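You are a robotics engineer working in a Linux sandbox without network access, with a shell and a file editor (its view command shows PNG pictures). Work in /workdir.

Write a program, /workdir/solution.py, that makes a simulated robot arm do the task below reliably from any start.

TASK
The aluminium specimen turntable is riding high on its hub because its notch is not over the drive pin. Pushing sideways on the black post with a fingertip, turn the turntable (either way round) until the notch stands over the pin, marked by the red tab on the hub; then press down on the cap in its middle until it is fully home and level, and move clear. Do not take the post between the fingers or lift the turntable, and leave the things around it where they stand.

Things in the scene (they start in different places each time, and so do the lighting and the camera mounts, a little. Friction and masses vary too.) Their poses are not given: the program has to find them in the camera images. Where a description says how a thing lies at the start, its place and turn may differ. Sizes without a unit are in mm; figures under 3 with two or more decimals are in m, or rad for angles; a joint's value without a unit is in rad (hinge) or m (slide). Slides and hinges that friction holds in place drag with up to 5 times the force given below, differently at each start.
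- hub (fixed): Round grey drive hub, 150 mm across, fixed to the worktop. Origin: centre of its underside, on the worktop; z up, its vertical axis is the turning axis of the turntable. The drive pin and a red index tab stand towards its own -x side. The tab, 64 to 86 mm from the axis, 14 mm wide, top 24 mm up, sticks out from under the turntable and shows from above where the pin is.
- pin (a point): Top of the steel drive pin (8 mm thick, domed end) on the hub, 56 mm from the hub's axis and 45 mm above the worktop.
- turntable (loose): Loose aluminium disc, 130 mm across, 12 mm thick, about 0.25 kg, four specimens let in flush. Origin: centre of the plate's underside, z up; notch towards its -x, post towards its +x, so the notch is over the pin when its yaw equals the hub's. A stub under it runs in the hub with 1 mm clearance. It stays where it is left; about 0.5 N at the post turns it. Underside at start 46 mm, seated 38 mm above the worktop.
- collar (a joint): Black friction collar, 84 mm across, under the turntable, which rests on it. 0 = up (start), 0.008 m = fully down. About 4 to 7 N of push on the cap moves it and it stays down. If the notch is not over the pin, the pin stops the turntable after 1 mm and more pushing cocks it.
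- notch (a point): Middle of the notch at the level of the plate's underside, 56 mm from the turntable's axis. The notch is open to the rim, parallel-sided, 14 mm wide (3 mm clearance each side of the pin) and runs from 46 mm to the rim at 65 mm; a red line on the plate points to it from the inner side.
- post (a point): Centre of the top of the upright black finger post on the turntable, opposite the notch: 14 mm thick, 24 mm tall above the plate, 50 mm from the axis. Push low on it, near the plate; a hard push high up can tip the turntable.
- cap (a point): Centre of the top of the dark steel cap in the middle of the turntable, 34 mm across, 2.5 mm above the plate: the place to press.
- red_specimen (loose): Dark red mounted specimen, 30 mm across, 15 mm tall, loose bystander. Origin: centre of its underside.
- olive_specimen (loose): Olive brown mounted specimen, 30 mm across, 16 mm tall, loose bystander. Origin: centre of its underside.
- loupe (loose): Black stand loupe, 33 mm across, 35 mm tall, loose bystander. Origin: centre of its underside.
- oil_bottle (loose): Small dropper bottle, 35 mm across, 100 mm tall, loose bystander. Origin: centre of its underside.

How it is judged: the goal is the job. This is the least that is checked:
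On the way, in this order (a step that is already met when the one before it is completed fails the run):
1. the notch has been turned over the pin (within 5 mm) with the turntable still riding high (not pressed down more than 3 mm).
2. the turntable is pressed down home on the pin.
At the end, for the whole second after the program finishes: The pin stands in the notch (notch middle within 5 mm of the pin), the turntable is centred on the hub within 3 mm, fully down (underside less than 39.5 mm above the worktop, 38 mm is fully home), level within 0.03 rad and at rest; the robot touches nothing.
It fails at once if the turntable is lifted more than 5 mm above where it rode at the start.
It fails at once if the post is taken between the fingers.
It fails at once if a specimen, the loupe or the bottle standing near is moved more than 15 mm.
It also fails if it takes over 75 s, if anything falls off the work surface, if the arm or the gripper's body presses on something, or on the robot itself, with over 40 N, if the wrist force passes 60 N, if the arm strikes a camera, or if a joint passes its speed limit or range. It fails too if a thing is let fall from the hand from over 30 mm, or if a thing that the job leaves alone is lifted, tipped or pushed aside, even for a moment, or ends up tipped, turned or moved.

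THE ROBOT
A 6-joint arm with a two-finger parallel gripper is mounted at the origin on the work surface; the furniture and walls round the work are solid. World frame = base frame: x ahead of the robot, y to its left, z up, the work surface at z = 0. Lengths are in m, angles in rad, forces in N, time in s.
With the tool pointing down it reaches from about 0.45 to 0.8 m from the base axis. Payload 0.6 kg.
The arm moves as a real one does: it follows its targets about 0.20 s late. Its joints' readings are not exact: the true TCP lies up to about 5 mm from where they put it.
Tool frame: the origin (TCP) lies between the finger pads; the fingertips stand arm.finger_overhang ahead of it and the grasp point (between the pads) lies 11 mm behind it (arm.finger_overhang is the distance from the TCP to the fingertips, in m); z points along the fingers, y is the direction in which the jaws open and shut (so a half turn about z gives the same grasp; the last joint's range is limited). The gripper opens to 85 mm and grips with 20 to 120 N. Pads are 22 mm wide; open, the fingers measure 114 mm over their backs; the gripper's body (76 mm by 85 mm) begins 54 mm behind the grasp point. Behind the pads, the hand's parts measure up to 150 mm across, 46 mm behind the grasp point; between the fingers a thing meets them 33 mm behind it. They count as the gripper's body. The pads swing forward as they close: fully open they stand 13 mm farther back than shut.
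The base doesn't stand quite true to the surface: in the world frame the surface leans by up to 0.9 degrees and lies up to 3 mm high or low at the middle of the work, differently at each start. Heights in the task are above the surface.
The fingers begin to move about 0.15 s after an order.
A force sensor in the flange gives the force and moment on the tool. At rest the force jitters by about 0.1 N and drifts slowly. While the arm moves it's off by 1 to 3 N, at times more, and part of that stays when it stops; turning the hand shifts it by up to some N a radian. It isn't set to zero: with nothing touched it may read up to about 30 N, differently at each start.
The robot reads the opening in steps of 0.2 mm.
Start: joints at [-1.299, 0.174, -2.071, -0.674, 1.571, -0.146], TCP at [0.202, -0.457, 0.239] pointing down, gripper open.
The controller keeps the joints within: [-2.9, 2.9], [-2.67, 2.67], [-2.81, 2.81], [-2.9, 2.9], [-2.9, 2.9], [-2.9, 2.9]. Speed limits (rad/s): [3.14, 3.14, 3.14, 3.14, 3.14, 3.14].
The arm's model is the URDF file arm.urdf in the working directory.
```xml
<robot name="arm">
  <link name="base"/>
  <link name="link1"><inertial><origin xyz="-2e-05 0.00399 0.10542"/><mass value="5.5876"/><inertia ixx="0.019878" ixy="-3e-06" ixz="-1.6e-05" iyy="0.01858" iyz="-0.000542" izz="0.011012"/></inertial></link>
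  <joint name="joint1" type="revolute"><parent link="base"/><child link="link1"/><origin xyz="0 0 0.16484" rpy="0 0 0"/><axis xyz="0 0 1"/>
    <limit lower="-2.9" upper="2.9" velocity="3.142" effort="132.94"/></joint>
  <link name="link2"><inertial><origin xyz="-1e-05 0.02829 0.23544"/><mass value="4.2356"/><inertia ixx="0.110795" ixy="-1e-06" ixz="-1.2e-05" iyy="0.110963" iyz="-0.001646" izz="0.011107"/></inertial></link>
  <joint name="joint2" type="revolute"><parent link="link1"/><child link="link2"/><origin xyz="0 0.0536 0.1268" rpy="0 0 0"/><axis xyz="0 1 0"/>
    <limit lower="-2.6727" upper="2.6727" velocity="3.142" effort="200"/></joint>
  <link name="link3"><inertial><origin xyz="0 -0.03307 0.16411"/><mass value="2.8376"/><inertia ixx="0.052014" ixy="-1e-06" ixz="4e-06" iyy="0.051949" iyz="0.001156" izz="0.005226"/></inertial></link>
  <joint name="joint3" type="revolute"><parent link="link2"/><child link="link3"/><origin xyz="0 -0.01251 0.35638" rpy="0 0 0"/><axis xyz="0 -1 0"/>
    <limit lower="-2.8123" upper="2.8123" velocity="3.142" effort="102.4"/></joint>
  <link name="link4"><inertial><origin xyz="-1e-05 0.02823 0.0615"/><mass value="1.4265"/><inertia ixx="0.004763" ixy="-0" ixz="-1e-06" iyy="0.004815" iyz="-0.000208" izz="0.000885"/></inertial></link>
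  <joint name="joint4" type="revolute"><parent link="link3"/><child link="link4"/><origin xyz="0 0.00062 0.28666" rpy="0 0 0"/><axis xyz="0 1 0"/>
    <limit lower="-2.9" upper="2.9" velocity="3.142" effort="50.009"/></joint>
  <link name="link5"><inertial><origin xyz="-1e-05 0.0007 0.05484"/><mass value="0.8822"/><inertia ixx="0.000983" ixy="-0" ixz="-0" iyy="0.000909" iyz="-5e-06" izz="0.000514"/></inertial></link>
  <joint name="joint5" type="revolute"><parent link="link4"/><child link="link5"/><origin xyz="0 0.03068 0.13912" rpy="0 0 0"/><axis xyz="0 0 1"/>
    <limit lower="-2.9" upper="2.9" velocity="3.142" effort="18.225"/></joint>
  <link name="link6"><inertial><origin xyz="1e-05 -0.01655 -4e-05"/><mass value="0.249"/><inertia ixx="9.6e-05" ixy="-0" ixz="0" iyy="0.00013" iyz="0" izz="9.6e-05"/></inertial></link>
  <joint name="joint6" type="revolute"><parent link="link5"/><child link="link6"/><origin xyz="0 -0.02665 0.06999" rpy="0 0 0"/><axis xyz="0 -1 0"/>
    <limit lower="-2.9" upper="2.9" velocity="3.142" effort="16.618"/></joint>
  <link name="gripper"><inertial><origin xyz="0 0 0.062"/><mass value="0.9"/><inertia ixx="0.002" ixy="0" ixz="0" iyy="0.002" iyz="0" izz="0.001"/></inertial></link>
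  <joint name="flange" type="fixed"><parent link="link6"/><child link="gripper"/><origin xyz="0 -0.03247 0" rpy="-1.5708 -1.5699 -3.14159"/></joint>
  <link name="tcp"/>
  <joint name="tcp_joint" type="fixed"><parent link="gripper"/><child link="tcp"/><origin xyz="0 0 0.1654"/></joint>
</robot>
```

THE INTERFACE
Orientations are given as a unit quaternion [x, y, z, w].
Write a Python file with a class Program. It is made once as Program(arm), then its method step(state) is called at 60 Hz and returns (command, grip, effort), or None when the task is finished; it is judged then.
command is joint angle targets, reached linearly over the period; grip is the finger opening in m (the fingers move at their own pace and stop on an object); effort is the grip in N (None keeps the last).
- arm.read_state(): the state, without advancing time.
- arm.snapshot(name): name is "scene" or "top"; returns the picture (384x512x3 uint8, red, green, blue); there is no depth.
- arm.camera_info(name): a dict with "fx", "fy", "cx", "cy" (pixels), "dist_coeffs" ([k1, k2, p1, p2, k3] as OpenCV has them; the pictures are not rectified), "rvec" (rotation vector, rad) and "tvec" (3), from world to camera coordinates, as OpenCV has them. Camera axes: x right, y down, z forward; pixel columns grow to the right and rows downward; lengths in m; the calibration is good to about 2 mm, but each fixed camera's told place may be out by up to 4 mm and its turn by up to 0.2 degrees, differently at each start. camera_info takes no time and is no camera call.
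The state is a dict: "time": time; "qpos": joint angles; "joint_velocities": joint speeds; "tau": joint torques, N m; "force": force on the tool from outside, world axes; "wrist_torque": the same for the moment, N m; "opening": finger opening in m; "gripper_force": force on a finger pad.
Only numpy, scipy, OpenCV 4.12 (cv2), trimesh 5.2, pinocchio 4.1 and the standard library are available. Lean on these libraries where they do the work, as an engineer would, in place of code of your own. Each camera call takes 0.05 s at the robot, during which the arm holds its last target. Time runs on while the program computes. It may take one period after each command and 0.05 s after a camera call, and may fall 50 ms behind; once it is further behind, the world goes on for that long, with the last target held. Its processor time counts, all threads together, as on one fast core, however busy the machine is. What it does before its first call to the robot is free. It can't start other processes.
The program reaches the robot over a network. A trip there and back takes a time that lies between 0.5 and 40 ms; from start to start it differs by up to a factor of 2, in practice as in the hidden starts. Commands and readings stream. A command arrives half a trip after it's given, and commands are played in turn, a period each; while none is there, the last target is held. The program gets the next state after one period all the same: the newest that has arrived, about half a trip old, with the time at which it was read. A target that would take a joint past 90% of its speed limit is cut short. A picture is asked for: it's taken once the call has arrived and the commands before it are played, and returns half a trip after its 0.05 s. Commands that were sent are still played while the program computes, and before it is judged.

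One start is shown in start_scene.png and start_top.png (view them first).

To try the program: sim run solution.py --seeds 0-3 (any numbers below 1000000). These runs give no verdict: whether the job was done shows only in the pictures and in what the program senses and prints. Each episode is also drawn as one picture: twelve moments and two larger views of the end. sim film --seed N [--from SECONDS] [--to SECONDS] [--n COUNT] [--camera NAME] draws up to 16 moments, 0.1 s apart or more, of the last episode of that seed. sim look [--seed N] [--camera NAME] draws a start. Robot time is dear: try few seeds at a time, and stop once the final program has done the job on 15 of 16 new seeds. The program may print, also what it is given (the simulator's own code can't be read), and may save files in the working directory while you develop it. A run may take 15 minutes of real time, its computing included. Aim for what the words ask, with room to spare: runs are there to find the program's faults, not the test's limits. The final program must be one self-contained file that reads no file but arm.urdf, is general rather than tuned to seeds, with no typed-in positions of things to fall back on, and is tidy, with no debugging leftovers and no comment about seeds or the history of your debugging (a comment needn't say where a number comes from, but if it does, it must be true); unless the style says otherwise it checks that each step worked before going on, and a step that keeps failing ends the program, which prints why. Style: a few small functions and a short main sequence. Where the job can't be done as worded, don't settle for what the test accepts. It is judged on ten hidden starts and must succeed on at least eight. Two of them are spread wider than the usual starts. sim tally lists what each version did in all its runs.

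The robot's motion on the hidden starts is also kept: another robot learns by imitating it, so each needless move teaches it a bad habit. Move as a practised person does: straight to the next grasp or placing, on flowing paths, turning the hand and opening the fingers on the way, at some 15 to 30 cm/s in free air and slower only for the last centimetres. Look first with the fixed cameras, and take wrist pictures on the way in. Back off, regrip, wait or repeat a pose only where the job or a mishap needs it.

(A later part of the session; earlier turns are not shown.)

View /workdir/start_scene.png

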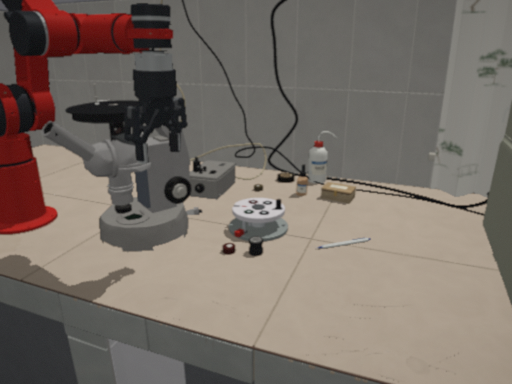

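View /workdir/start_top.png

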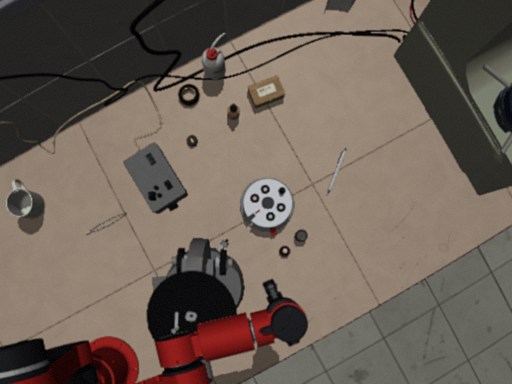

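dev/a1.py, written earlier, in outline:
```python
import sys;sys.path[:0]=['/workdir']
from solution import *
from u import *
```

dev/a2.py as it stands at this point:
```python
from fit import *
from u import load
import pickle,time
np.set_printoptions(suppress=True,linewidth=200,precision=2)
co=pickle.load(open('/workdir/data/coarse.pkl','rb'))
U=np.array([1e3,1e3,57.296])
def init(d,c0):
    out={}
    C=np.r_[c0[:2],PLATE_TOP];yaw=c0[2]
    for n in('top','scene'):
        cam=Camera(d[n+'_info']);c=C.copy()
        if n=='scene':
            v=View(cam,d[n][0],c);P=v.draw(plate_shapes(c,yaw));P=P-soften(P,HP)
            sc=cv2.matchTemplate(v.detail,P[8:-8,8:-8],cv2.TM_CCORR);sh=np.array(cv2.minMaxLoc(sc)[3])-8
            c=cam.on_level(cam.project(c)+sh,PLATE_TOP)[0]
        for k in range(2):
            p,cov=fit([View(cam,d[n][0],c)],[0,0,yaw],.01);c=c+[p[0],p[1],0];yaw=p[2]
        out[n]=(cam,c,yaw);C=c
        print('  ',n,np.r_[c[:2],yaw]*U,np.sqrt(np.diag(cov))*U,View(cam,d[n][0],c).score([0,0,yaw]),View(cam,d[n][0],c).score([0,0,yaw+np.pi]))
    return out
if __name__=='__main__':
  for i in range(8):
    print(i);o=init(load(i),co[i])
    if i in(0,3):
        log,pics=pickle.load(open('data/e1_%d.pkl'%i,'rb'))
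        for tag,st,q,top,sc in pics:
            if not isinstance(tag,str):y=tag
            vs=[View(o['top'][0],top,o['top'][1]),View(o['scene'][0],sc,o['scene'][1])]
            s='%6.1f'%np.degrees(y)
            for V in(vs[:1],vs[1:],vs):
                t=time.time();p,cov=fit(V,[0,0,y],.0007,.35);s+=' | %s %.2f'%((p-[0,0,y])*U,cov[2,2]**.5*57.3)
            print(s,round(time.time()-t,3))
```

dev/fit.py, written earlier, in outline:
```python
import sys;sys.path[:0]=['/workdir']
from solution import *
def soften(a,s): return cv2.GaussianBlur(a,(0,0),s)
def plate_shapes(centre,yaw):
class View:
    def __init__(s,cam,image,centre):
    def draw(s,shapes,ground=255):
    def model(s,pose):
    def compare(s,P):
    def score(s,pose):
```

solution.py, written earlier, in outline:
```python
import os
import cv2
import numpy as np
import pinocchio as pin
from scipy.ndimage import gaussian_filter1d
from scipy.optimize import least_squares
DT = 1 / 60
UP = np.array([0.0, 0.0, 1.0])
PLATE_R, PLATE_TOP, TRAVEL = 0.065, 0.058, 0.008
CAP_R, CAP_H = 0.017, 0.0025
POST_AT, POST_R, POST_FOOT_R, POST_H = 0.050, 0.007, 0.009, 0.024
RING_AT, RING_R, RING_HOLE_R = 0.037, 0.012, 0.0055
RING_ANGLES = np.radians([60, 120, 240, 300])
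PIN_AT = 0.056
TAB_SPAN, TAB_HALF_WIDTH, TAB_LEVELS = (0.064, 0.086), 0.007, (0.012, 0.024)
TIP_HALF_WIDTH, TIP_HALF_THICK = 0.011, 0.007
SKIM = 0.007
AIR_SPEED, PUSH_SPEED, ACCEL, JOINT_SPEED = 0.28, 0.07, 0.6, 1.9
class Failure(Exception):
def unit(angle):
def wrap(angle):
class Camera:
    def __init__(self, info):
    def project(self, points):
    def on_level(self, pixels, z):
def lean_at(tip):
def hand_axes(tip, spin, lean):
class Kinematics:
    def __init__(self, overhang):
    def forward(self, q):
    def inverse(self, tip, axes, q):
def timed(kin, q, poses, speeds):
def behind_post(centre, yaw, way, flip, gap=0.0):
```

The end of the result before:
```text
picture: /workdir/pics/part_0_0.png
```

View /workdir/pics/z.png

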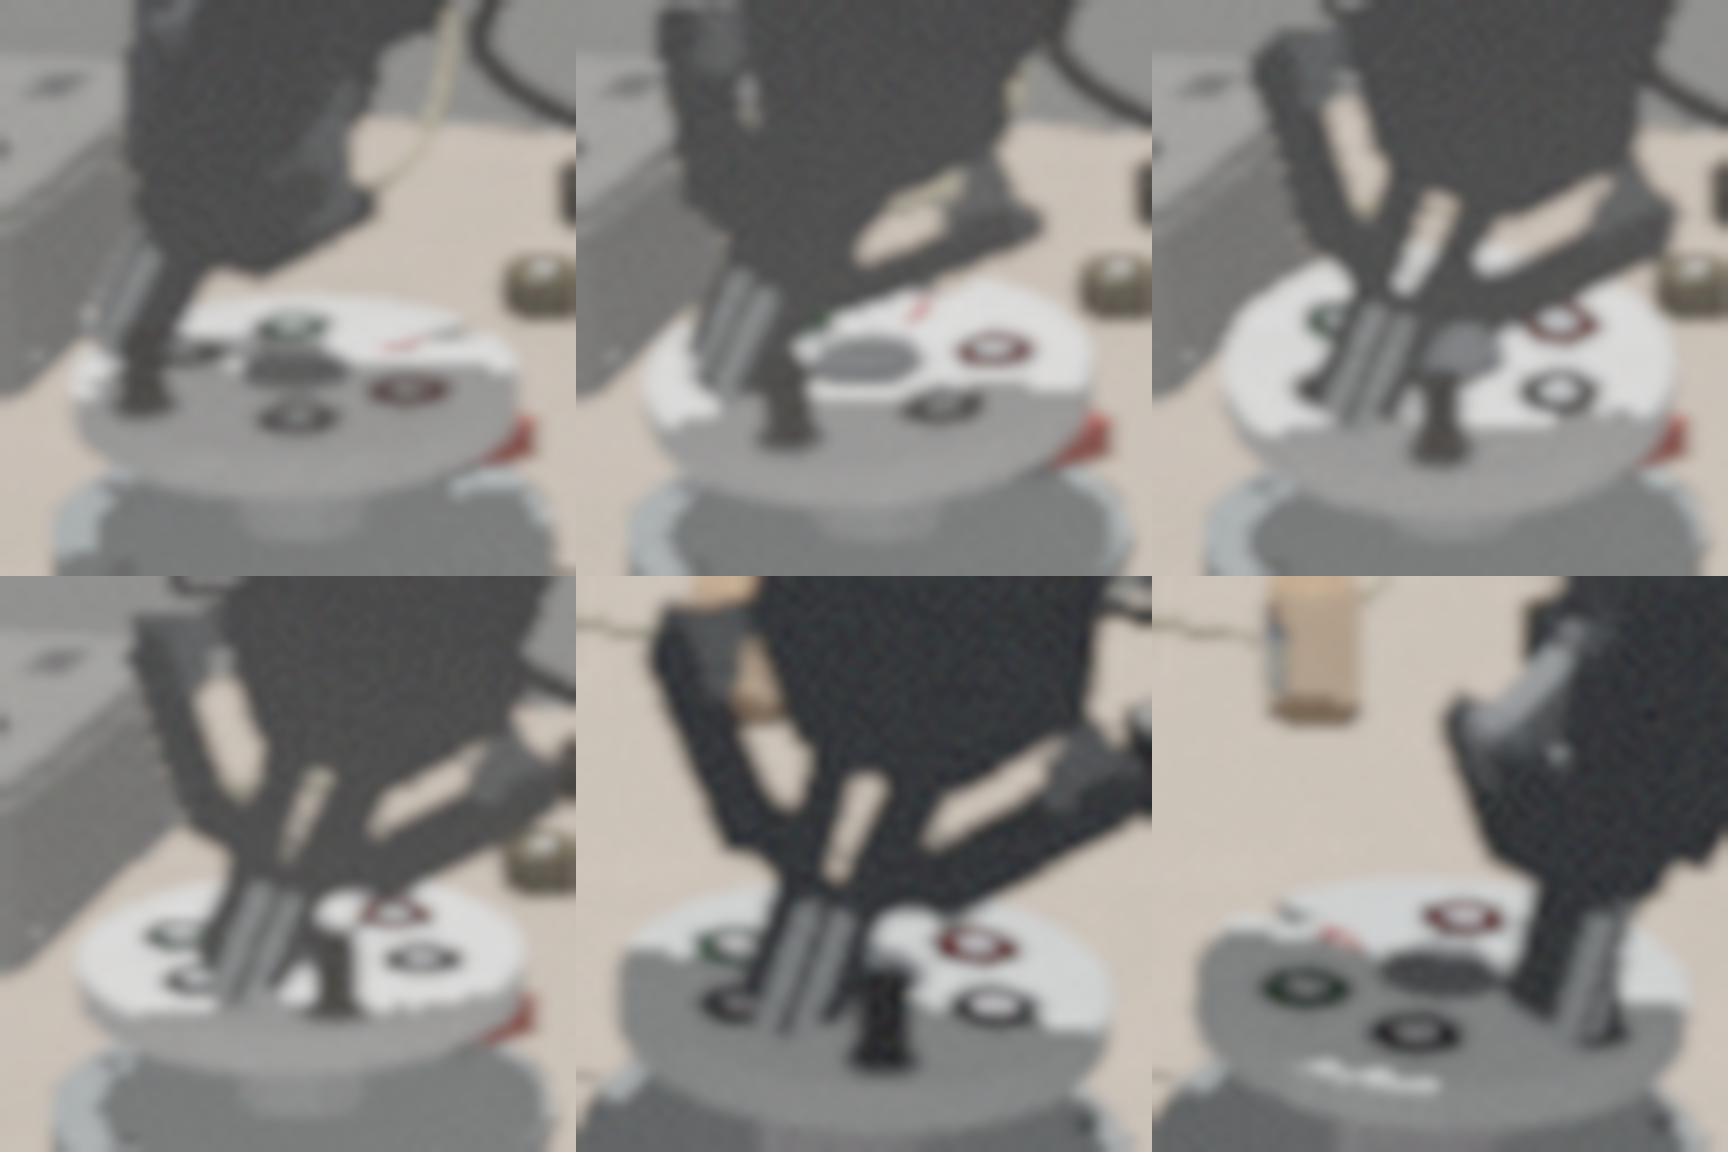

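```bash
cd /workdir; cat > dev/a4.py <<'E'
from a1 import *
for i in (0,3):
  log,pics=pickle.load(open('data/e1_%d.pkl'%i,'rb'))
  x,y,yaw=pickle.load(open('/workdir/data/fine.pkl','rb'))[i];C=np.array([x,y,PLATE_TOP])
  for k,(st,q) in enumerate(log):
    t=st['time']
    if (i==0 and (3<t<8.5 and k%10==0 or 10.3<t<11.3 and k%4==0)) or (i==3 and 12.3<t<13.2 and k%4==0):
        tip,R=kin.forward(st['qpos']);c=np.array([tip+R@[a*.011,b*.014,0] for a in(-1,1) for b in(-1,1)]);lo=c[c[:,2].argmin()]
        print(i,'%.2f'%t,(tip-C)*1e3,'low',(lo-C)*1e3,'r %.0f'%(np.hypot(*(lo-C)[:2])*1e3),'F',st['force'],'M',st['wrist_torque']*10,'cmd z %.1f'%((kin.forward(q)[0]-C)[2]*1e3))
E
python3 dev/a4.py
```

```text
0 3.27 [-13.1  55.8  12.6] low [ 3.4 57.8  6.4] r 58 F [ 0.3  5.8 -5.8] M [-1.2 -3.3 -0.3] cmd z 12.6
0 3.43 [-13.5  55.7  12.4] low [ 3.  57.8  6.1] r 58 F [ 0.2  6.1 -5.7] M [-1.2 -3.4 -0.4] cmd z 12.5
0 3.60 [-17.2  53.1  11.5] low [-0.6 55.3  5.4] r 55 F [-0.4  6.1 -6.7] M [-1.4 -3.1 -0.2] cmd z 12.5
0 3.77 [-20.9  49.1  12.3] low [-4.3 51.6  6.4] r 52 F [ 0.1  5.9 -5.8] M [-1.  -3.4 -0.5] cmd z 12.4
0 3.93 [-26.8  44.8  12.4] low [-28.7  27.9   7.1] r 40 F [-1.6  6.9 -5.7] M [-0.  -2.5 -0.8] cmd z 13.0
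0 4.10 [-34.6  38.5  12.9] low [-32.9  22.1   6.2] r 40 F [-2.8  4.7 -4.3] M [-0.8 -2.  -0.2] cmd z 13.1
0 4.27 [-40.9  32.   13.2] low [-36.   16.7   5.7] r 40 F [-4.7  3.1 -4. ] M [-1.7 -1.6  0.4] cmd z 13.1
0 4.43 [-43.   29.6  13.5] low [-36.8  14.9   5.6] r 40 F [-5.3  3.6 -3.8] M [-1.5 -2.   0.3] cmd z 13.1
0 4.60 [-43.5  29.2  13.4] low [-37.   14.7   5.5] r 40 F [-4.8  3.3 -3.6] M [-1.6 -2.2  0.3] cmd z 13.1
0 4.77 [-43.8  29.2  13.2] low [-37.2  14.7   5.3] r 40 F [-5.2  2.8 -3.8] M [-1.8 -2.4  0.2] cmd z 13.1
0 5.04 [-44.   29.1  13.2] low [-37.3  14.7   5.2] r 40 F [-5.1  2.6 -3.7] M [-1.7 -2.6  0.1] cmd z 13.1
0 5.21 [-45.3  27.   13.1] low [-37.6  13.1   5. ] r 40 F [-5.3  2.4 -3.6] M [-0.9 -2.   0.2] cmd z 12.6
0 5.38 [-48.5  19.2  13.1] low [-38.3   7.1   5. ] r 39 F [-6.1  2.5 -2.1] M [ 0.2 -2.  -0.4] cmd z 11.9
0 5.54 [-51.1   9.7  13.5] low [-38.5  -0.1   5.7] r 39 F [-7.5  0.5 -1.5] M [ 0.4 -1.   0.2] cmd z 11.7
0 5.71 [-52.4   4.8  13.5] low [-38.7  -3.7   6. ] r 39 F [-7.7 -0.8 -1.7] M [ 0.7 -0.4  0.4] cmd z 11.7
0 5.88 [-52.9   3.3  13.2] low [-38.9  -4.8   5.7] r 39 F [-8.3 -0.5 -0.8] M [1.2 0.7 0.6] cmd z 11.7
0 6.04 [-53.4   3.3  12.1] low [-39.3  -4.7   4.7] r 40 F [-7.9 -0.8 -1.8] M [ 0.3 -0.6  0.5] cmd z 11.7
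0 6.31 [-53.7   3.2  11.7] low [-39.6  -4.8   4.2] r 40 F [-8.1 -0.8 -2.1] M [ 0.2 -0.7  0.6] cmd z 11.6
0 6.47 [-53.8   2.3  11.6] low [-39.6  -5.3   4.2] r 40 F [-9.  -0.2 -1. ] M [1.1 0.8 0.7] cmd z 10.9
0 6.64 [-54.5  -3.4  10.2] low [-39.2  -9.3   3.2] r 40 F [-9.4 -1.9 -2.2] M [0.4 1.1 1.1] cmd z 10.0
0 6.81 [-53.4 -12.2   9.4] low [-37.2 -15.9   3.1] r 40 F [-9.8 -4.4 -3.5] M [-0.8  1.   1.8] cmd z 9.8
0 6.97 [-53.  -15.7   8.2] low [-36.4 -18.2   2.3] r 41 F [-9.9 -4.4 -5. ] M [-1.9 -0.1  1.7] cmd z 9.8
0 7.14 [-52.  -17.1   8.6] low [-35.3 -19.2   2.9] r 40 F [-9.5 -4.3 -6.7] M [-2.4 -1.5  1.6] cmd z 9.8
0 7.31 [-51.4 -17.7   9. ] low [-34.6 -19.7   3.4] r 40 F [-8.8 -4.7 -7.9] M [-2.7 -2.3  1.5] cmd z 9.8
0 7.58 [-51.2 -18.7   9.6] low [-34.4 -20.7   4. ] r 40 F [-9.5 -5.5 -7.2] M [-3.9 -0.6  2.2] cmd z 9.9
0 7.75 [-50.6 -20.6  10.1] low [-49.5 -37.5   4.5] r 62 F [-10.7  -6.1  -7.6] M [-4.9 -0.   2.6] cmd z 10.3
0 7.92 [-48.3 -24.9  10.3] low [-45.8 -41.5   4.4] r 62 F [-10.2  -5.8  -7.7] M [-4.7 -0.4  2.6] cmd z 10.3
0 8.08 [-47.1 -26.9  10.4] low [-44.  -43.4   4.4] r 62 F [-9.8 -6.9 -8.1] M [-4.6 -0.2  2.5] cmd z 10.3
0 8.25 [-46.7 -27.3  10.3] low [-43.4 -43.8   4.4] r 62 F [-10.2  -7.6  -7.8] M [-4.7 -0.1  2.7] cmd z 10.3
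0 8.42 [-46.6 -27.5  10.3] low [-43.3 -43.9   4.4] r 62 F [-10.3  -7.4  -7.9] M [-4.8 -0.1  2.7] cmd z 10.3
0 10.36 [ 0.  -0.1 11.9] low [  3.4 -16.5   6. ] r 17 F [-10.   -8.8  -7.5] M [-5.9 -0.3  3. ] cmd z 11.0
0 10.43 [ 0.1 -0.1 11.8] low [  3.5 -16.5   5.8] r 17 F [-9.8 -8.6 -7.6] M [-5.8 -0.5  2.8] cmd z 10.6
0 10.49 [ 0.1 -0.2 11.5] low [  3.5 -16.6   5.5] r 17 F [-10.1  -8.6  -7.8] M [-5.7 -0.5  2.8] cmd z 10.2
0 10.56 [ 0.2 -0.2 11.2] low [  3.6 -16.6   5.2] r 17 F [-10.2  -8.3  -7.6] M [-5.8 -0.5  2.9] cmd z 9.8
0 10.62 [ 0.3 -0.3 10.9] low [  3.7 -16.7   4.9] r 17 F [-10.   -8.4  -7.5] M [-5.8 -0.4  2.8] cmd z 9.4
0 10.69 [ 0.4 -0.4 10.6] low [  3.8 -16.8   4.7] r 17 F [-9.8 -8.3 -7.4] M [-5.9 -0.4  2.8] cmd z 9.0
0 10.76 [ 0.4 -0.4 10.2] low [  3.8 -16.8   4.3] r 17 F [-10.2  -8.6  -7.2] M [-5.7 -0.4  3. ] cmd z 8.6
0 10.82 [ 0.5 -0.4 10. ] low [  3.9 -16.9   4.1] r 17 F [-10.2  -8.4  -6. ] M [-4.6  0.9  2.8] cmd z 8.2
0 10.89 [ 0.5 -0.5  9.8] low [  3.9 -16.9   3.9] r 17 F [-10.7  -7.8  -3.9] M [-2.9  2.8  2.8] cmd z 7.8
0 10.96 [ 0.6 -0.5  9.7] low [  4.  -17.    3.8] r 17 F [-11.3  -7.   -2.6] M [-0.6  4.8  2.8] cmd z 7.4
0 11.03 [ 0.6 -0.6  9.6] low [  4.  -17.    3.7] r 17 F [-12.3  -6.2  -0.1] M [1.9 7.9 3. ] cmd z 7.4
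0 11.09 [ 0.7 -0.6  9.5] low [  4.1 -17.    3.6] r 18 F [-12.8  -5.7   0.9] M [3.4 9.6 3. ] cmd z 9.0
0 11.16 [ 0.7 -0.6  9.4] low [  4.1 -17.1   3.5] r 18 F [-12.9  -5.9   0.7] M [3.  9.1 3.1] cmd z 12.8
0 11.22 [ 0.6 -0.5  9.5] low [  4.  -17.    3.6] r 17 F [-11.4  -7.1  -0.6] M [0.4 6.4 3.1] cmd z 17.3
0 11.29 [ 0.1 -0.1 10.1] low [  3.4 -16.6   4.1] r 17 F [-9.7 -9.3 -7.7] M [-6.4 -0.9  2.8] cmd z 22.9
3 12.36 [ 0.  -0.   5.2] low [  1.9 -17.4   2. ] r 18 F [1.9 0.4 0.7] M [-1.3 -1.3  0.1] cmd z 3.9
3 12.43 [0.  0.  4.8] low [  1.9 -17.4   1.6] r 18 F [1.6 0.1 0.8] M [-1.2 -1.3 -0. ] cmd z 3.5
3 12.49 [-0.  -0.   4.4] low [  1.9 -17.4   1.2] r 18 F [1.7 0.5 0.6] M [-1.2 -1.1  0.1] cmd z 3.1
3 12.56 [ 0. -0.  4.] low [  1.9 -17.4   0.8] r 18 F [1.6 0.6 0.8] M [-1.1 -1.2 -0. ] cmd z 2.7
3 12.62 [ 0.1 -0.1  3.8] low [  2.  -17.5   0.6] r 18 F [1.  0.8 1.7] M [ 0.4 -0.   0. ] cmd z 2.3
3 12.69 [ 0.2 -0.2  3.7] low [  2.1 -17.7   0.5] r 18 F [0.7 1.6 3. ] M [1.1 0.7 0. ] cmd z 1.9
3 12.76 [ 0.4 -0.5  3.6] low [  2.3 -17.9   0.5] r 18 F [0.5 1.5 3.8] M [1.7 1.2 0.1] cmd z 1.5
3 12.82 [ 0.5 -0.6  3.5] low [  2.4 -18.1   0.4] r 18 F [0.4 1.8 5.3] M [2.6 1.8 0.2] cmd z 1.1
3 12.89 [ 0.6 -0.9  3.4] low [  2.5 -18.3   0.3] r 18 F [0.2 2.1 6.6] M [ 3.6  2.7 -0. ] cmd z 0.7
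3 12.96 [ 0.8 -1.1  3.4] low [  2.7 -18.5   0.3] r 19 F [0.2 2.3 7.7] M [4.2 3.  0.1] cmd z 1.0
3 13.03 [ 1.  -1.2  3.4] low [  2.9 -18.7   0.3] r 19 F [0.3 2.4 8.2] M [4.5 3.3 0.1] cmd z 3.2
3 13.09 [ 1.  -1.3  3.4] low [  2.9 -18.7   0.3] r 19 F [0.  2.4 8. ] M [4.4 3.3 0.1] cmd z 7.3
3 13.16 [ 0.9 -1.1  3.5] low [  2.8 -18.5   0.4] r 19 F [ 2.1 -0.   4.6] M [-1.5 -1.6  0. ] cmd z 11.8
```

```bash
cd /workdir; cat > dev/a5.py <<'E'
from a1 import *
L=[]
m,D=kin.model,kin.data
for i,k in ((0,2),(3,0)):
  log,pics=pickle.load(open('data/e1_%d.pkl'%i,'rb'));d=load(i)
  tag,st,q,top,sc=pics[k];pin.forwardKinematics(m,D,st['qpos']);row=[]
  for im,n,(x,y) in((sc,'scene',(0,0)),(top,'top',(40,134))):
    c=d[n+'_info'];z=cv2.resize(im[y:y+250,x:x+300],None,fx=3,fy=3,interpolation=cv2.INTER_CUBIC)[...,::-1];z=(255*(z/255.)**.7).astype(np.uint8)
    def poly(P,col): cv2.polylines(z,[((proj(c,P)-(x,y)+.5)*3).astype(np.int32)],True,col)
    A=np.linspace(0,6.283,40)
    for yy in(-.06,0,.06): poly([D.oMi[4].act(np.array([.045*np.cos(a),yy,.045*np.sin(a)])) for a in A],(0,255,0))
    poly([D.oMi[3].act(np.array([a,-.045,b])) for a,b in((.04,0),(.04,.287),(-.04,.287),(-.04,0))],(255,255,0))
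    poly([(.191+.095*np.cos(a),-.265+.095*np.sin(a),.318) for a in A],(0,255,255))
    row.append(z)
  L.append(np.hstack(row))
cv2.imwrite('pics/z.png',np.vstack(L))
E
python3 dev/a5.py
```

View /workdir/pics/z.png

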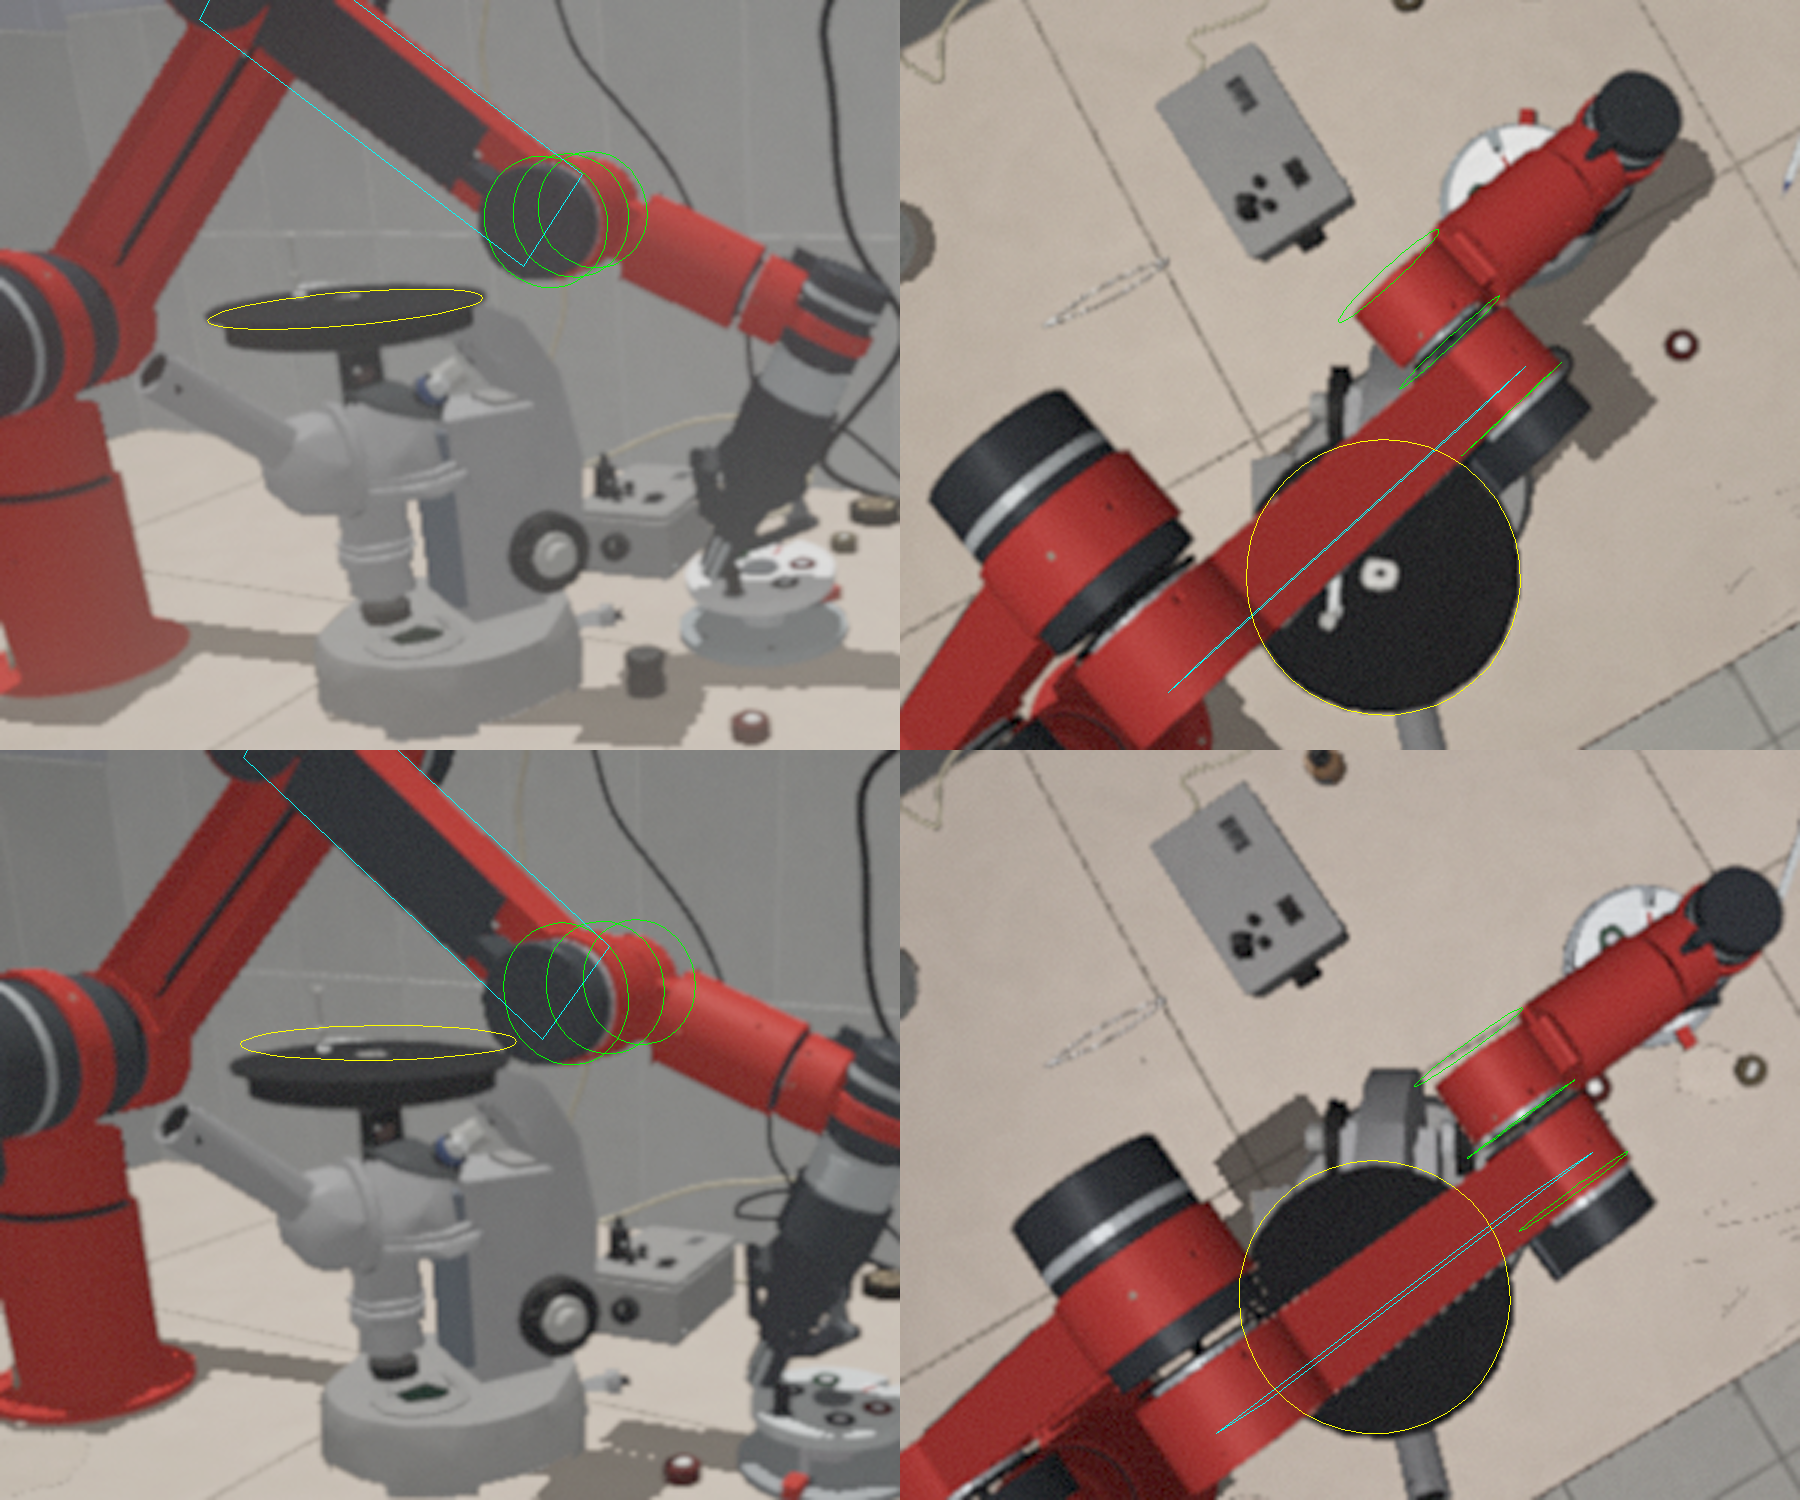

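```bash
cd /workdir; cat > dev/a6.py <<'E'
from a2 import *
import io,contextlib
kin=Kinematics(.008)
def box(tip,R,hx,hy,z0,z1,x0=0): return tip+np.array([[x0+a*hx,b*hy,-c] for a in(-1,1) for b in(-1,1) for c in(z0,z1)])@R.T
def finger(tip,R,eye,g=(.011,.014,.0065,.0375,0,130)):
    side=np.sign((eye-tip)@R[:,0])
    return [(box(tip,R,g[0],g[1],g[4],.045),30),(box(tip,R,0,g[2],0,g[3],side*.011),g[5])]
def locate(cam,im,tip,R,g):
    v=View(cam,im,tip);v.mask=v.draw([(box(tip,R,.022,.026,-.012,.024),255)],0)
    def mod(s):
        P=v.draw(finger(tip+s@cam.R[:2],R,cam.origin,g));return P-soften(P,HP)
    def sc(s):
        P=mod(np.array(s));return (v.compare(P)[1]*P*P).sum()
    G=np.arange(-.010,.0101,.002);s=np.array(max(((a,b) for a in G for b in G),key=sc))
    J=np.array([(mod(s+d)-mod(s-d)).ravel()/2 for d in np.eye(2)*.001]).T
    for _ in range(5):
        r,w=v.compare(mod(s));Jw=J.T*w.ravel()/.08**2;H=Jw@J;s=s+.001*np.linalg.solve(H,Jw@r.ravel())
    return s,np.sqrt(np.diag(np.linalg.inv(H))),sc(s),v
if __name__=='__main__':
  L=[]
  for i in (0,3):
    with contextlib.redirect_stdout(io.StringIO()): o=init(load(i),co[i])
    cam=o['scene'][0];print(i,'plate in scene vs top',cam.R[:2]@(o['scene'][1]-o['top'][1])*1e3)
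    log,pics=pickle.load(open('data/e1_%d.pkl'%i,'rb'));row=[]
    for tag,st,q,top,sc in pics:
        tip,R=kin.forward(st['qpos']);g=(.011,.014,.0065,.0375,0,130)
        s,sd,k,v=locate(cam,sc,tip,R,g);print(tag,s*1e3,sd,round(k,2))
        z=cv2.resize(v.rgb[16:50,22:52],None,fx=8,fy=8,interpolation=cv2.INTER_CUBIC)[...,::-1].clip(0,255);z=(255*(z/255)**.7).astype(np.uint8)
        z2=z.copy()
        for p,_ in finger(tip+s@cam.R[:2],R,cam.origin,g):
            cv2.polylines(z2,[cv2.convexHull(((cam.project(p)-v.corner-(22,16)+.5)*8).astype(np.int32))],True,(0,255,0))
        row.append(np.vstack([z,z2]))
    L.append(np.hstack(row))
  cv2.imwrite('pics/z.png',np.vstack(L))
E
python3 dev/a6.py
```

View /workdir/pics/z.png

```text
0 plate in scene vs top [-1.22 -4.55]
2.313187247176782 [ 6.88 -1.93] [1.21 2.13] 0.2
2.8891459003349107 [-2.26 -7.51] [1.   1.87] 0.12
3.465104553493039 [10.38  9.32] [0.85 0.52] 0.17
3.8839835739716784 [-0.56 -4.47] [0.59 0.55] 0.18
4.058516499171112 [ 5.81 -8.4 ] [2.76 7.46] 0.15
cap [ 5.36 -6.64] [0.6  1.32] 0.33
end [-0.3   7.08] [0.63 1.31] 0.41
3 plate in scene vs top [-3.79  1.71]
3.1101814457876182 [ 4.3  -3.13] [0.53 1.02] 0.38
3.9741194255248113 [ 1.71 -2.95] [1.73 4.04] 0.16
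4.8380574052620045 [-8.47  4.29] [0.49 1.25] 0.32
5.466375935979963 [-3.89 -4.53] [0.39 0.53] 0.3
5.728175323779112 [-5.6  -2.76] [0.38 0.83] 0.49
cap [ 3.13 -3.43] [0.43 0.43] 0.25
end [-4.46 -6.46] [1.14 3.19] 0.32
```

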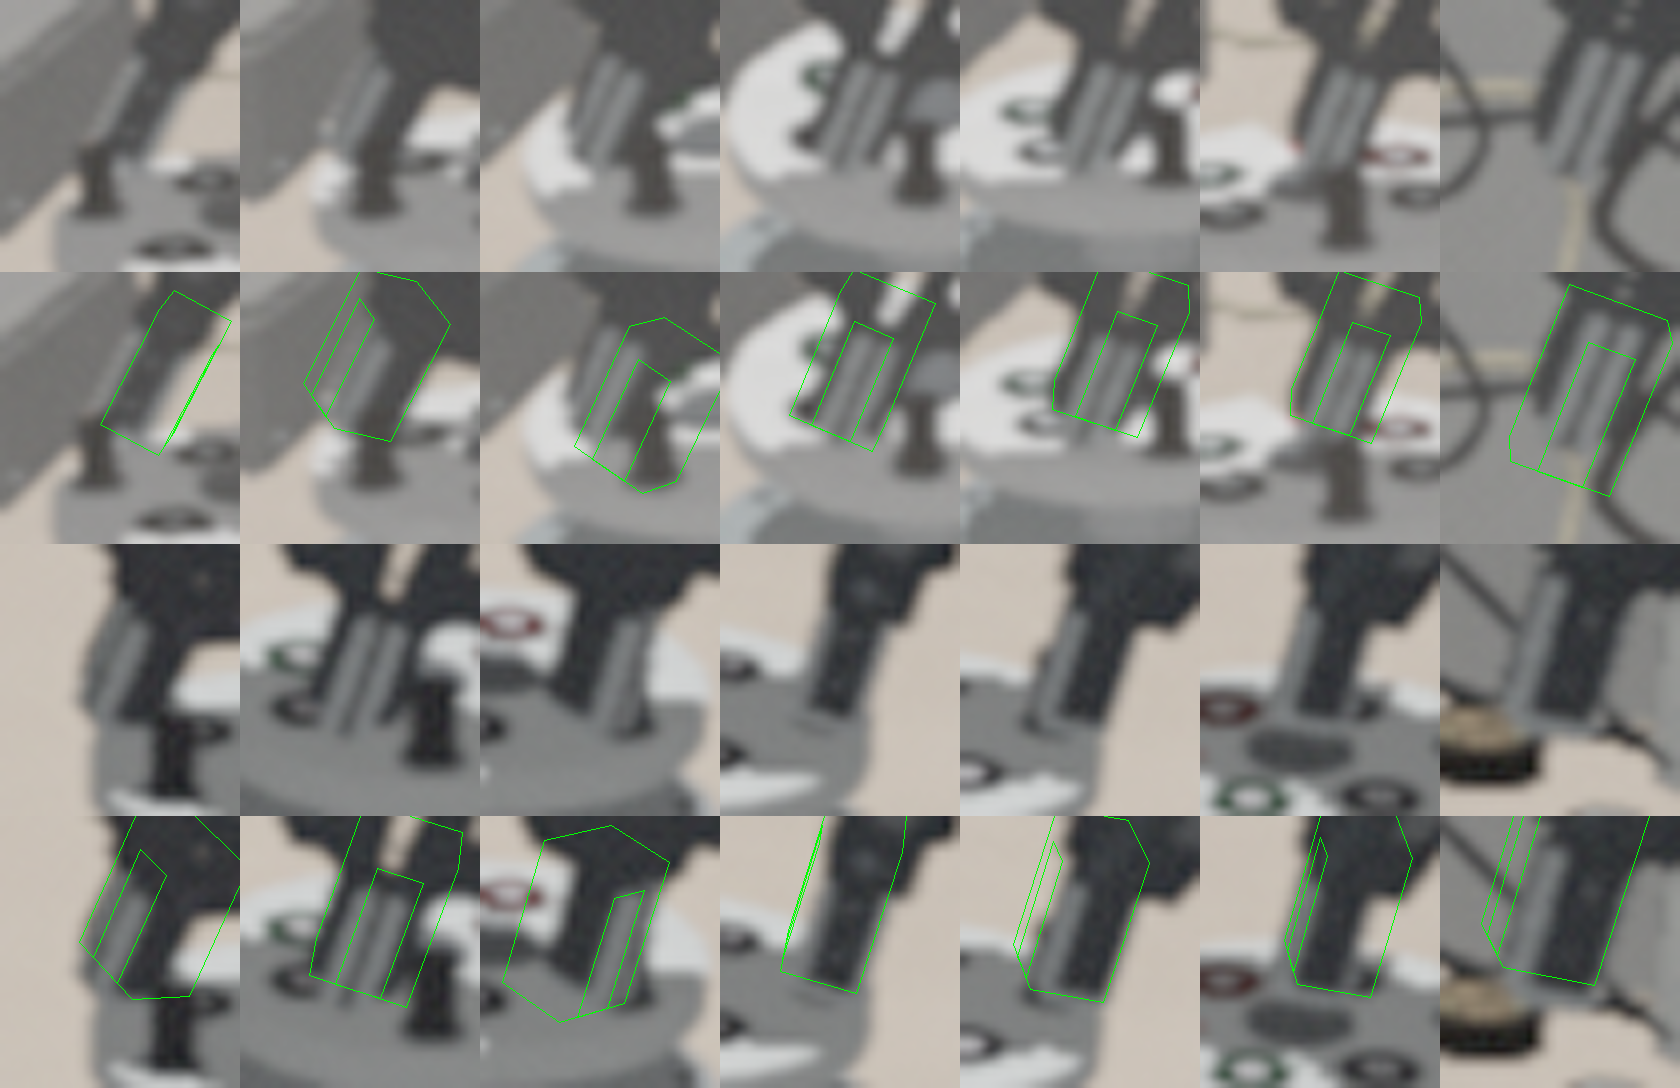

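```bash
cd /workdir; cat > dev/exp2.py <<'E'
import sys,pickle;sys.path[:0]=['/workdir','/workdir/dev']
from solution import *
class Program:
    def __init__(s,arm):
        s.arm=arm;s.kin=Kinematics(arm.finger_overhang);s.pics=[]
        s.g=s.run();s.q=arm.read_state()['qpos']
    def step(s,st):
        s.st=st;q=next(s.g,None)
        if q is None:
            pickle.dump((s.arm.camera_info('scene'),s.pics),open('/workdir/data/e2.pkl','wb'));return None
        s.q=q;return q,0.,40.
    def run(s):
        cam=Camera(s.arm.camera_info('scene'))
        tip0,R0=s.kin.forward(s.q);spin0=np.arctan2(R0[1,1],R0[0,1])
        e=np.array([.14,-.77,.29]);d=e-cam.origin;a0=np.arctan2(d[1],d[0])-np.pi-np.pi/2
        a0=spin0+wrap(a0-spin0);print(a0,spin0)
        p=tip0;sp=spin0
        for a in a0+np.radians([0,45,90]):
            k=np.linspace(0,1,21)[1:]
            yield from timed(s.kin,s.q,[(p+(e-p)*t,hand_axes(e,sp+(a-sp)*t,0)) for t in k],np.full(20,.25));p=e;sp=a
            for _ in range(40): yield s.q
            s.pics.append((s.st,s.arm.snapshot('scene')))
E
sim run dev/exp2.py --seeds 5; cat > dev/a7.py <<'E'
from fit import *
import pickle
kin=Kinematics(.008);info,pics=pickle.load(open('data/e2.pkl','rb'));cam=Camera(info);L=[]
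for st,im in pics:
    tip,R=kin.forward(st['qpos']);d=tip-cam.origin;h=np.cross(d,UP);h/=np.linalg.norm(h)
    X,Z=np.meshgrid((np.arange(600)-300)*.0002,(650-np.arange(750))*.0002)
    uv=cam.project(tip+X[...,None]*h+Z[...,None]*UP).reshape(750,600,2).astype(np.float32)
    z=cv2.remap(im,uv[...,0],uv[...,1],cv2.INTER_LANCZOS4)[...,::-1];z=(255*(z/255)**.6).astype(np.uint8)
    for k in range(0,750,50):
        for j in range(0,600,50): cv2.circle(z,(j,k),1,(0,255,0),-1)
    cv2.circle(z,(300,650),3,(0,0,255));L.append(z);print(d,h@R)
cv2.imwrite('pics/z.png',np.hstack(L))
E
python3 dev/a7.py
```

View /workdir/pics/z.png

```text
seed 5: ran (6.89 s)
  peaks (forces smoothed over 0.04 s; joint_speed as a share of its limit): {'wrist_N': 0.69, 'joint_speed': 0.53}
  printed:
    -3.777817577762512 -2.7246975594574603
seed 5 drawn, picture: /workdir/pics/film_11_5.png
1 run
[ 0.24351918  0.32963013 -0.13424437] [ 2.82872012e-04 -9.99999950e-01 -1.37882927e-04]
[ 0.24341531  0.32956125 -0.13419217] [ 7.06675879e-01 -7.07537412e-01 -1.12006178e-04]
[ 0.243418    0.32952515 -0.13412333] [ 9.99999880e-01 -4.90894548e-04  3.33090820e-06]
```

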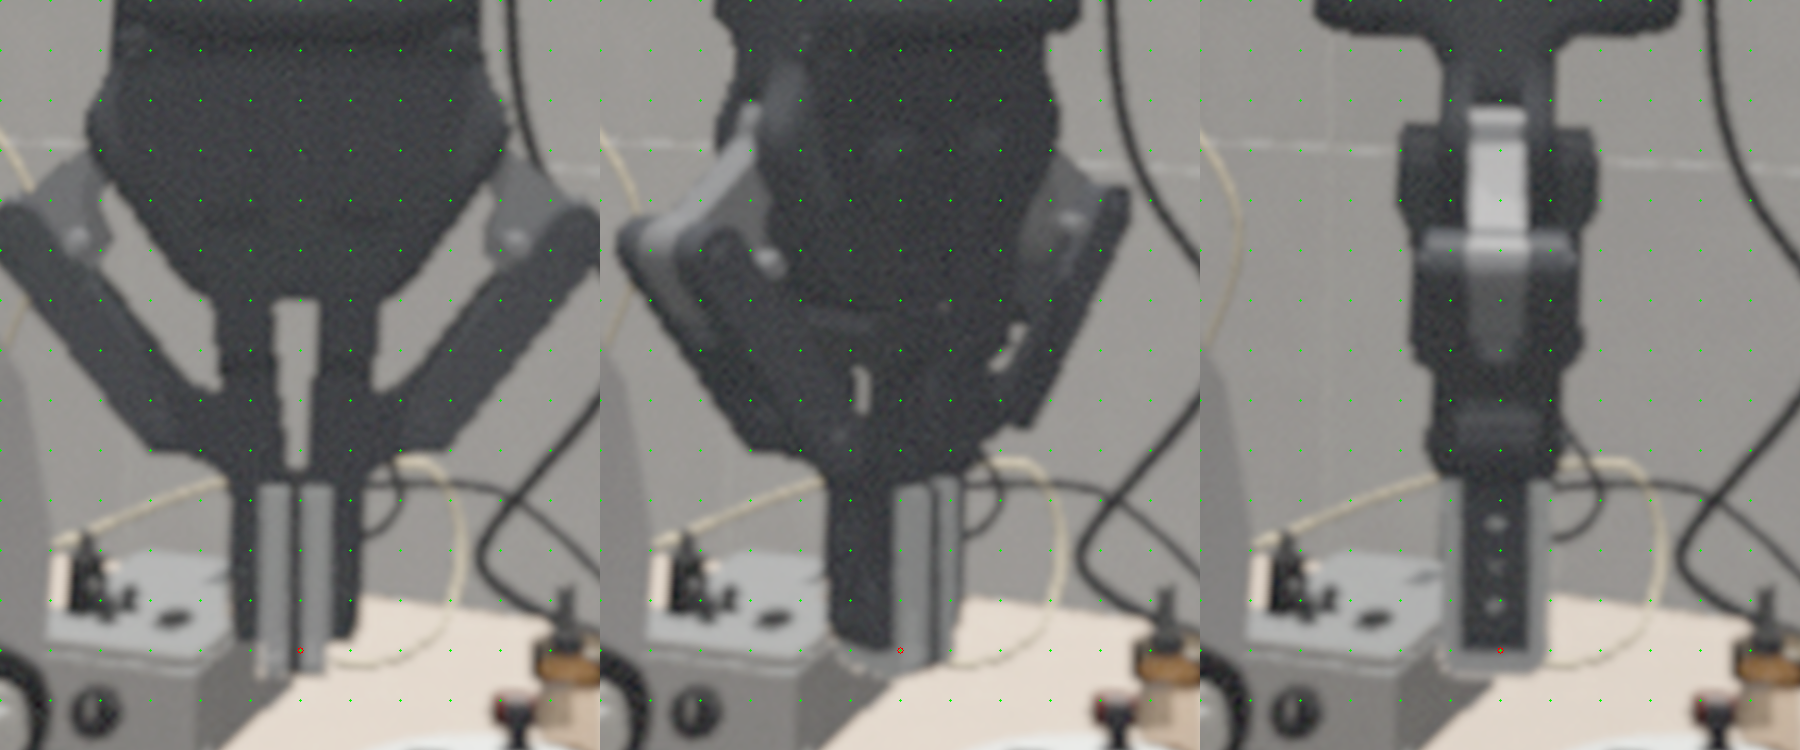

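```bash
cd /workdir; cat > dev/a6.py <<'E'
from a2 import *
import io,contextlib
kin=Kinematics(.008)
RIB=(6.6,[(7,5.5),(11.5,5.5),(13,20),(13,42),(7,42)])
PAD=(11,[(.7,0),(7.3,0),(7.3,37.5),(.7,37.5)])
KN=(12.5,[(2,38),(8,38),(17,44),(28.5,44.5),(33,52),(4,56)])
LINK=(14,[(29,46),(58,82),(54,89),(23,55)])
BAR=(15,[(4,50),(15,50),(16,75),(4,75)])
CORE=(10,[(-1,0),(1,0),(1,38),(-1,38)])
def prism(tip,R,part,side):
    return tip+np.array([[a*part[0],side*y,-z] for a in(-1,1) for y,z in part[1]])@R.T/1000
def finger(tip,R,eye):
    n=np.sign((eye-tip)@R[:,1])
    order=[(RIB,-n,40),(PAD,-n,140),(CORE,n,40),(PAD,n,140),(RIB,n,40)]+[(p,s,40) for p in(KN,LINK,BAR) for s in(-1,1)]
    return [(prism(tip,R,p,s),v) for p,s,v in order]
def locate(cam,im,tip,R):
    v=View(cam,im,tip-.03*R[:,2]);v.mask=v.draw([(prism(tip,R,(25,[(-20,-12),(20,-12),(60,60),(-60,60)]),1),255)],0)
    def mod(s):
        P=v.draw(finger(tip+s@cam.R[:2],R,cam.origin),220);return P-soften(P,HP)
    def sc(s):
        P=mod(np.array(s));return (v.compare(P)[1]*P*P).sum()
    G=np.arange(-.010,.0101,.002);s=np.array(max(((a,b) for a in G for b in G),key=sc))
    J=np.array([(mod(s+d)-mod(s-d)).ravel()/2 for d in np.eye(2)*.001]).T
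    for _ in range(5):
        r,w=v.compare(mod(s));Jw=J.T*w.ravel()/.08**2;H=Jw@J;s=s+.001*np.linalg.solve(H,Jw@r.ravel())
    return s,np.sqrt(np.diag(np.linalg.inv(H))),sc(s),v
if __name__=='__main__':
  L=[]
  for i in (0,3):
    with contextlib.redirect_stdout(io.StringIO()): o=init(load(i),co[i])
    cam=o['scene'][0];print(i,'plate in scene vs top',cam.R[:2]@(o['scene'][1]-o['top'][1])*1e3)
    log,pics=pickle.load(open('data/e1_%d.pkl'%i,'rb'));row=[]
    for tag,st,q,top,sc in pics:
        tip,R=kin.forward(st['qpos'])
        s,sd,k,v=locate(cam,sc,tip,R);print(tag,s*1e3,sd,round(k,2))
        z=cv2.resize(v.rgb[12:56,14:58],None,fx=6,fy=6,interpolation=cv2.INTER_CUBIC)[...,::-1].clip(0,255);z=(255*(z/255)**.7).astype(np.uint8)
        z2=cv2.resize(v.draw(finger(tip+s@cam.R[:2],R,cam.origin),220)[12:56,14:58],None,fx=6,fy=6,interpolation=cv2.INTER_CUBIC).clip(0,1)
        row.append(np.vstack([z,np.dstack([z2*255]*3).astype(np.uint8)]))
    L.append(np.hstack(row))
  cv2.imwrite('pics/z.png',np.vstack(L))
E
python3 dev/a6.py
```

View /workdir/pics/z.png

```text
0 plate in scene vs top [-1.22 -4.55]
2.313187247176782 [  6.87 -11.6 ] [1.3  2.01] 0.28
2.8891459003349107 [ 0.55 -1.82] [0.46 0.36] 0.48
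3.465104553493039 [-2.48  0.32] [0.56 0.38] 0.58
3.8839835739716784 [0.05 0.83] [0.21 0.34] 1.33
4.058516499171112 [ 0.27 -0.07] [0.23 0.35] 1.02
cap [ 1.32 -1.52] [0.17 0.26] 1.56
end [ 1.3  -0.29] [0.14 0.2 ] 2.09
3 plate in scene vs top [-3.79  1.71]
3.1101814457876182 [-1.5   1.69] [0.26 0.23] 0.94
3.9741194255248113 [-2.27  1.82] [0.14 0.19] 1.98
4.8380574052620045 [-1.71  2.02] [0.26 0.39] 0.67
5.466375935979963 [-1.96  1.89] [0.35 0.72] 0.4
5.728175323779112 [-3.46  1.55] [0.32 0.37] 0.76
cap [-4.2   1.68] [0.38 0.39] 0.51
end [-4.16  2.11] [0.39 0.41] 0.46
```

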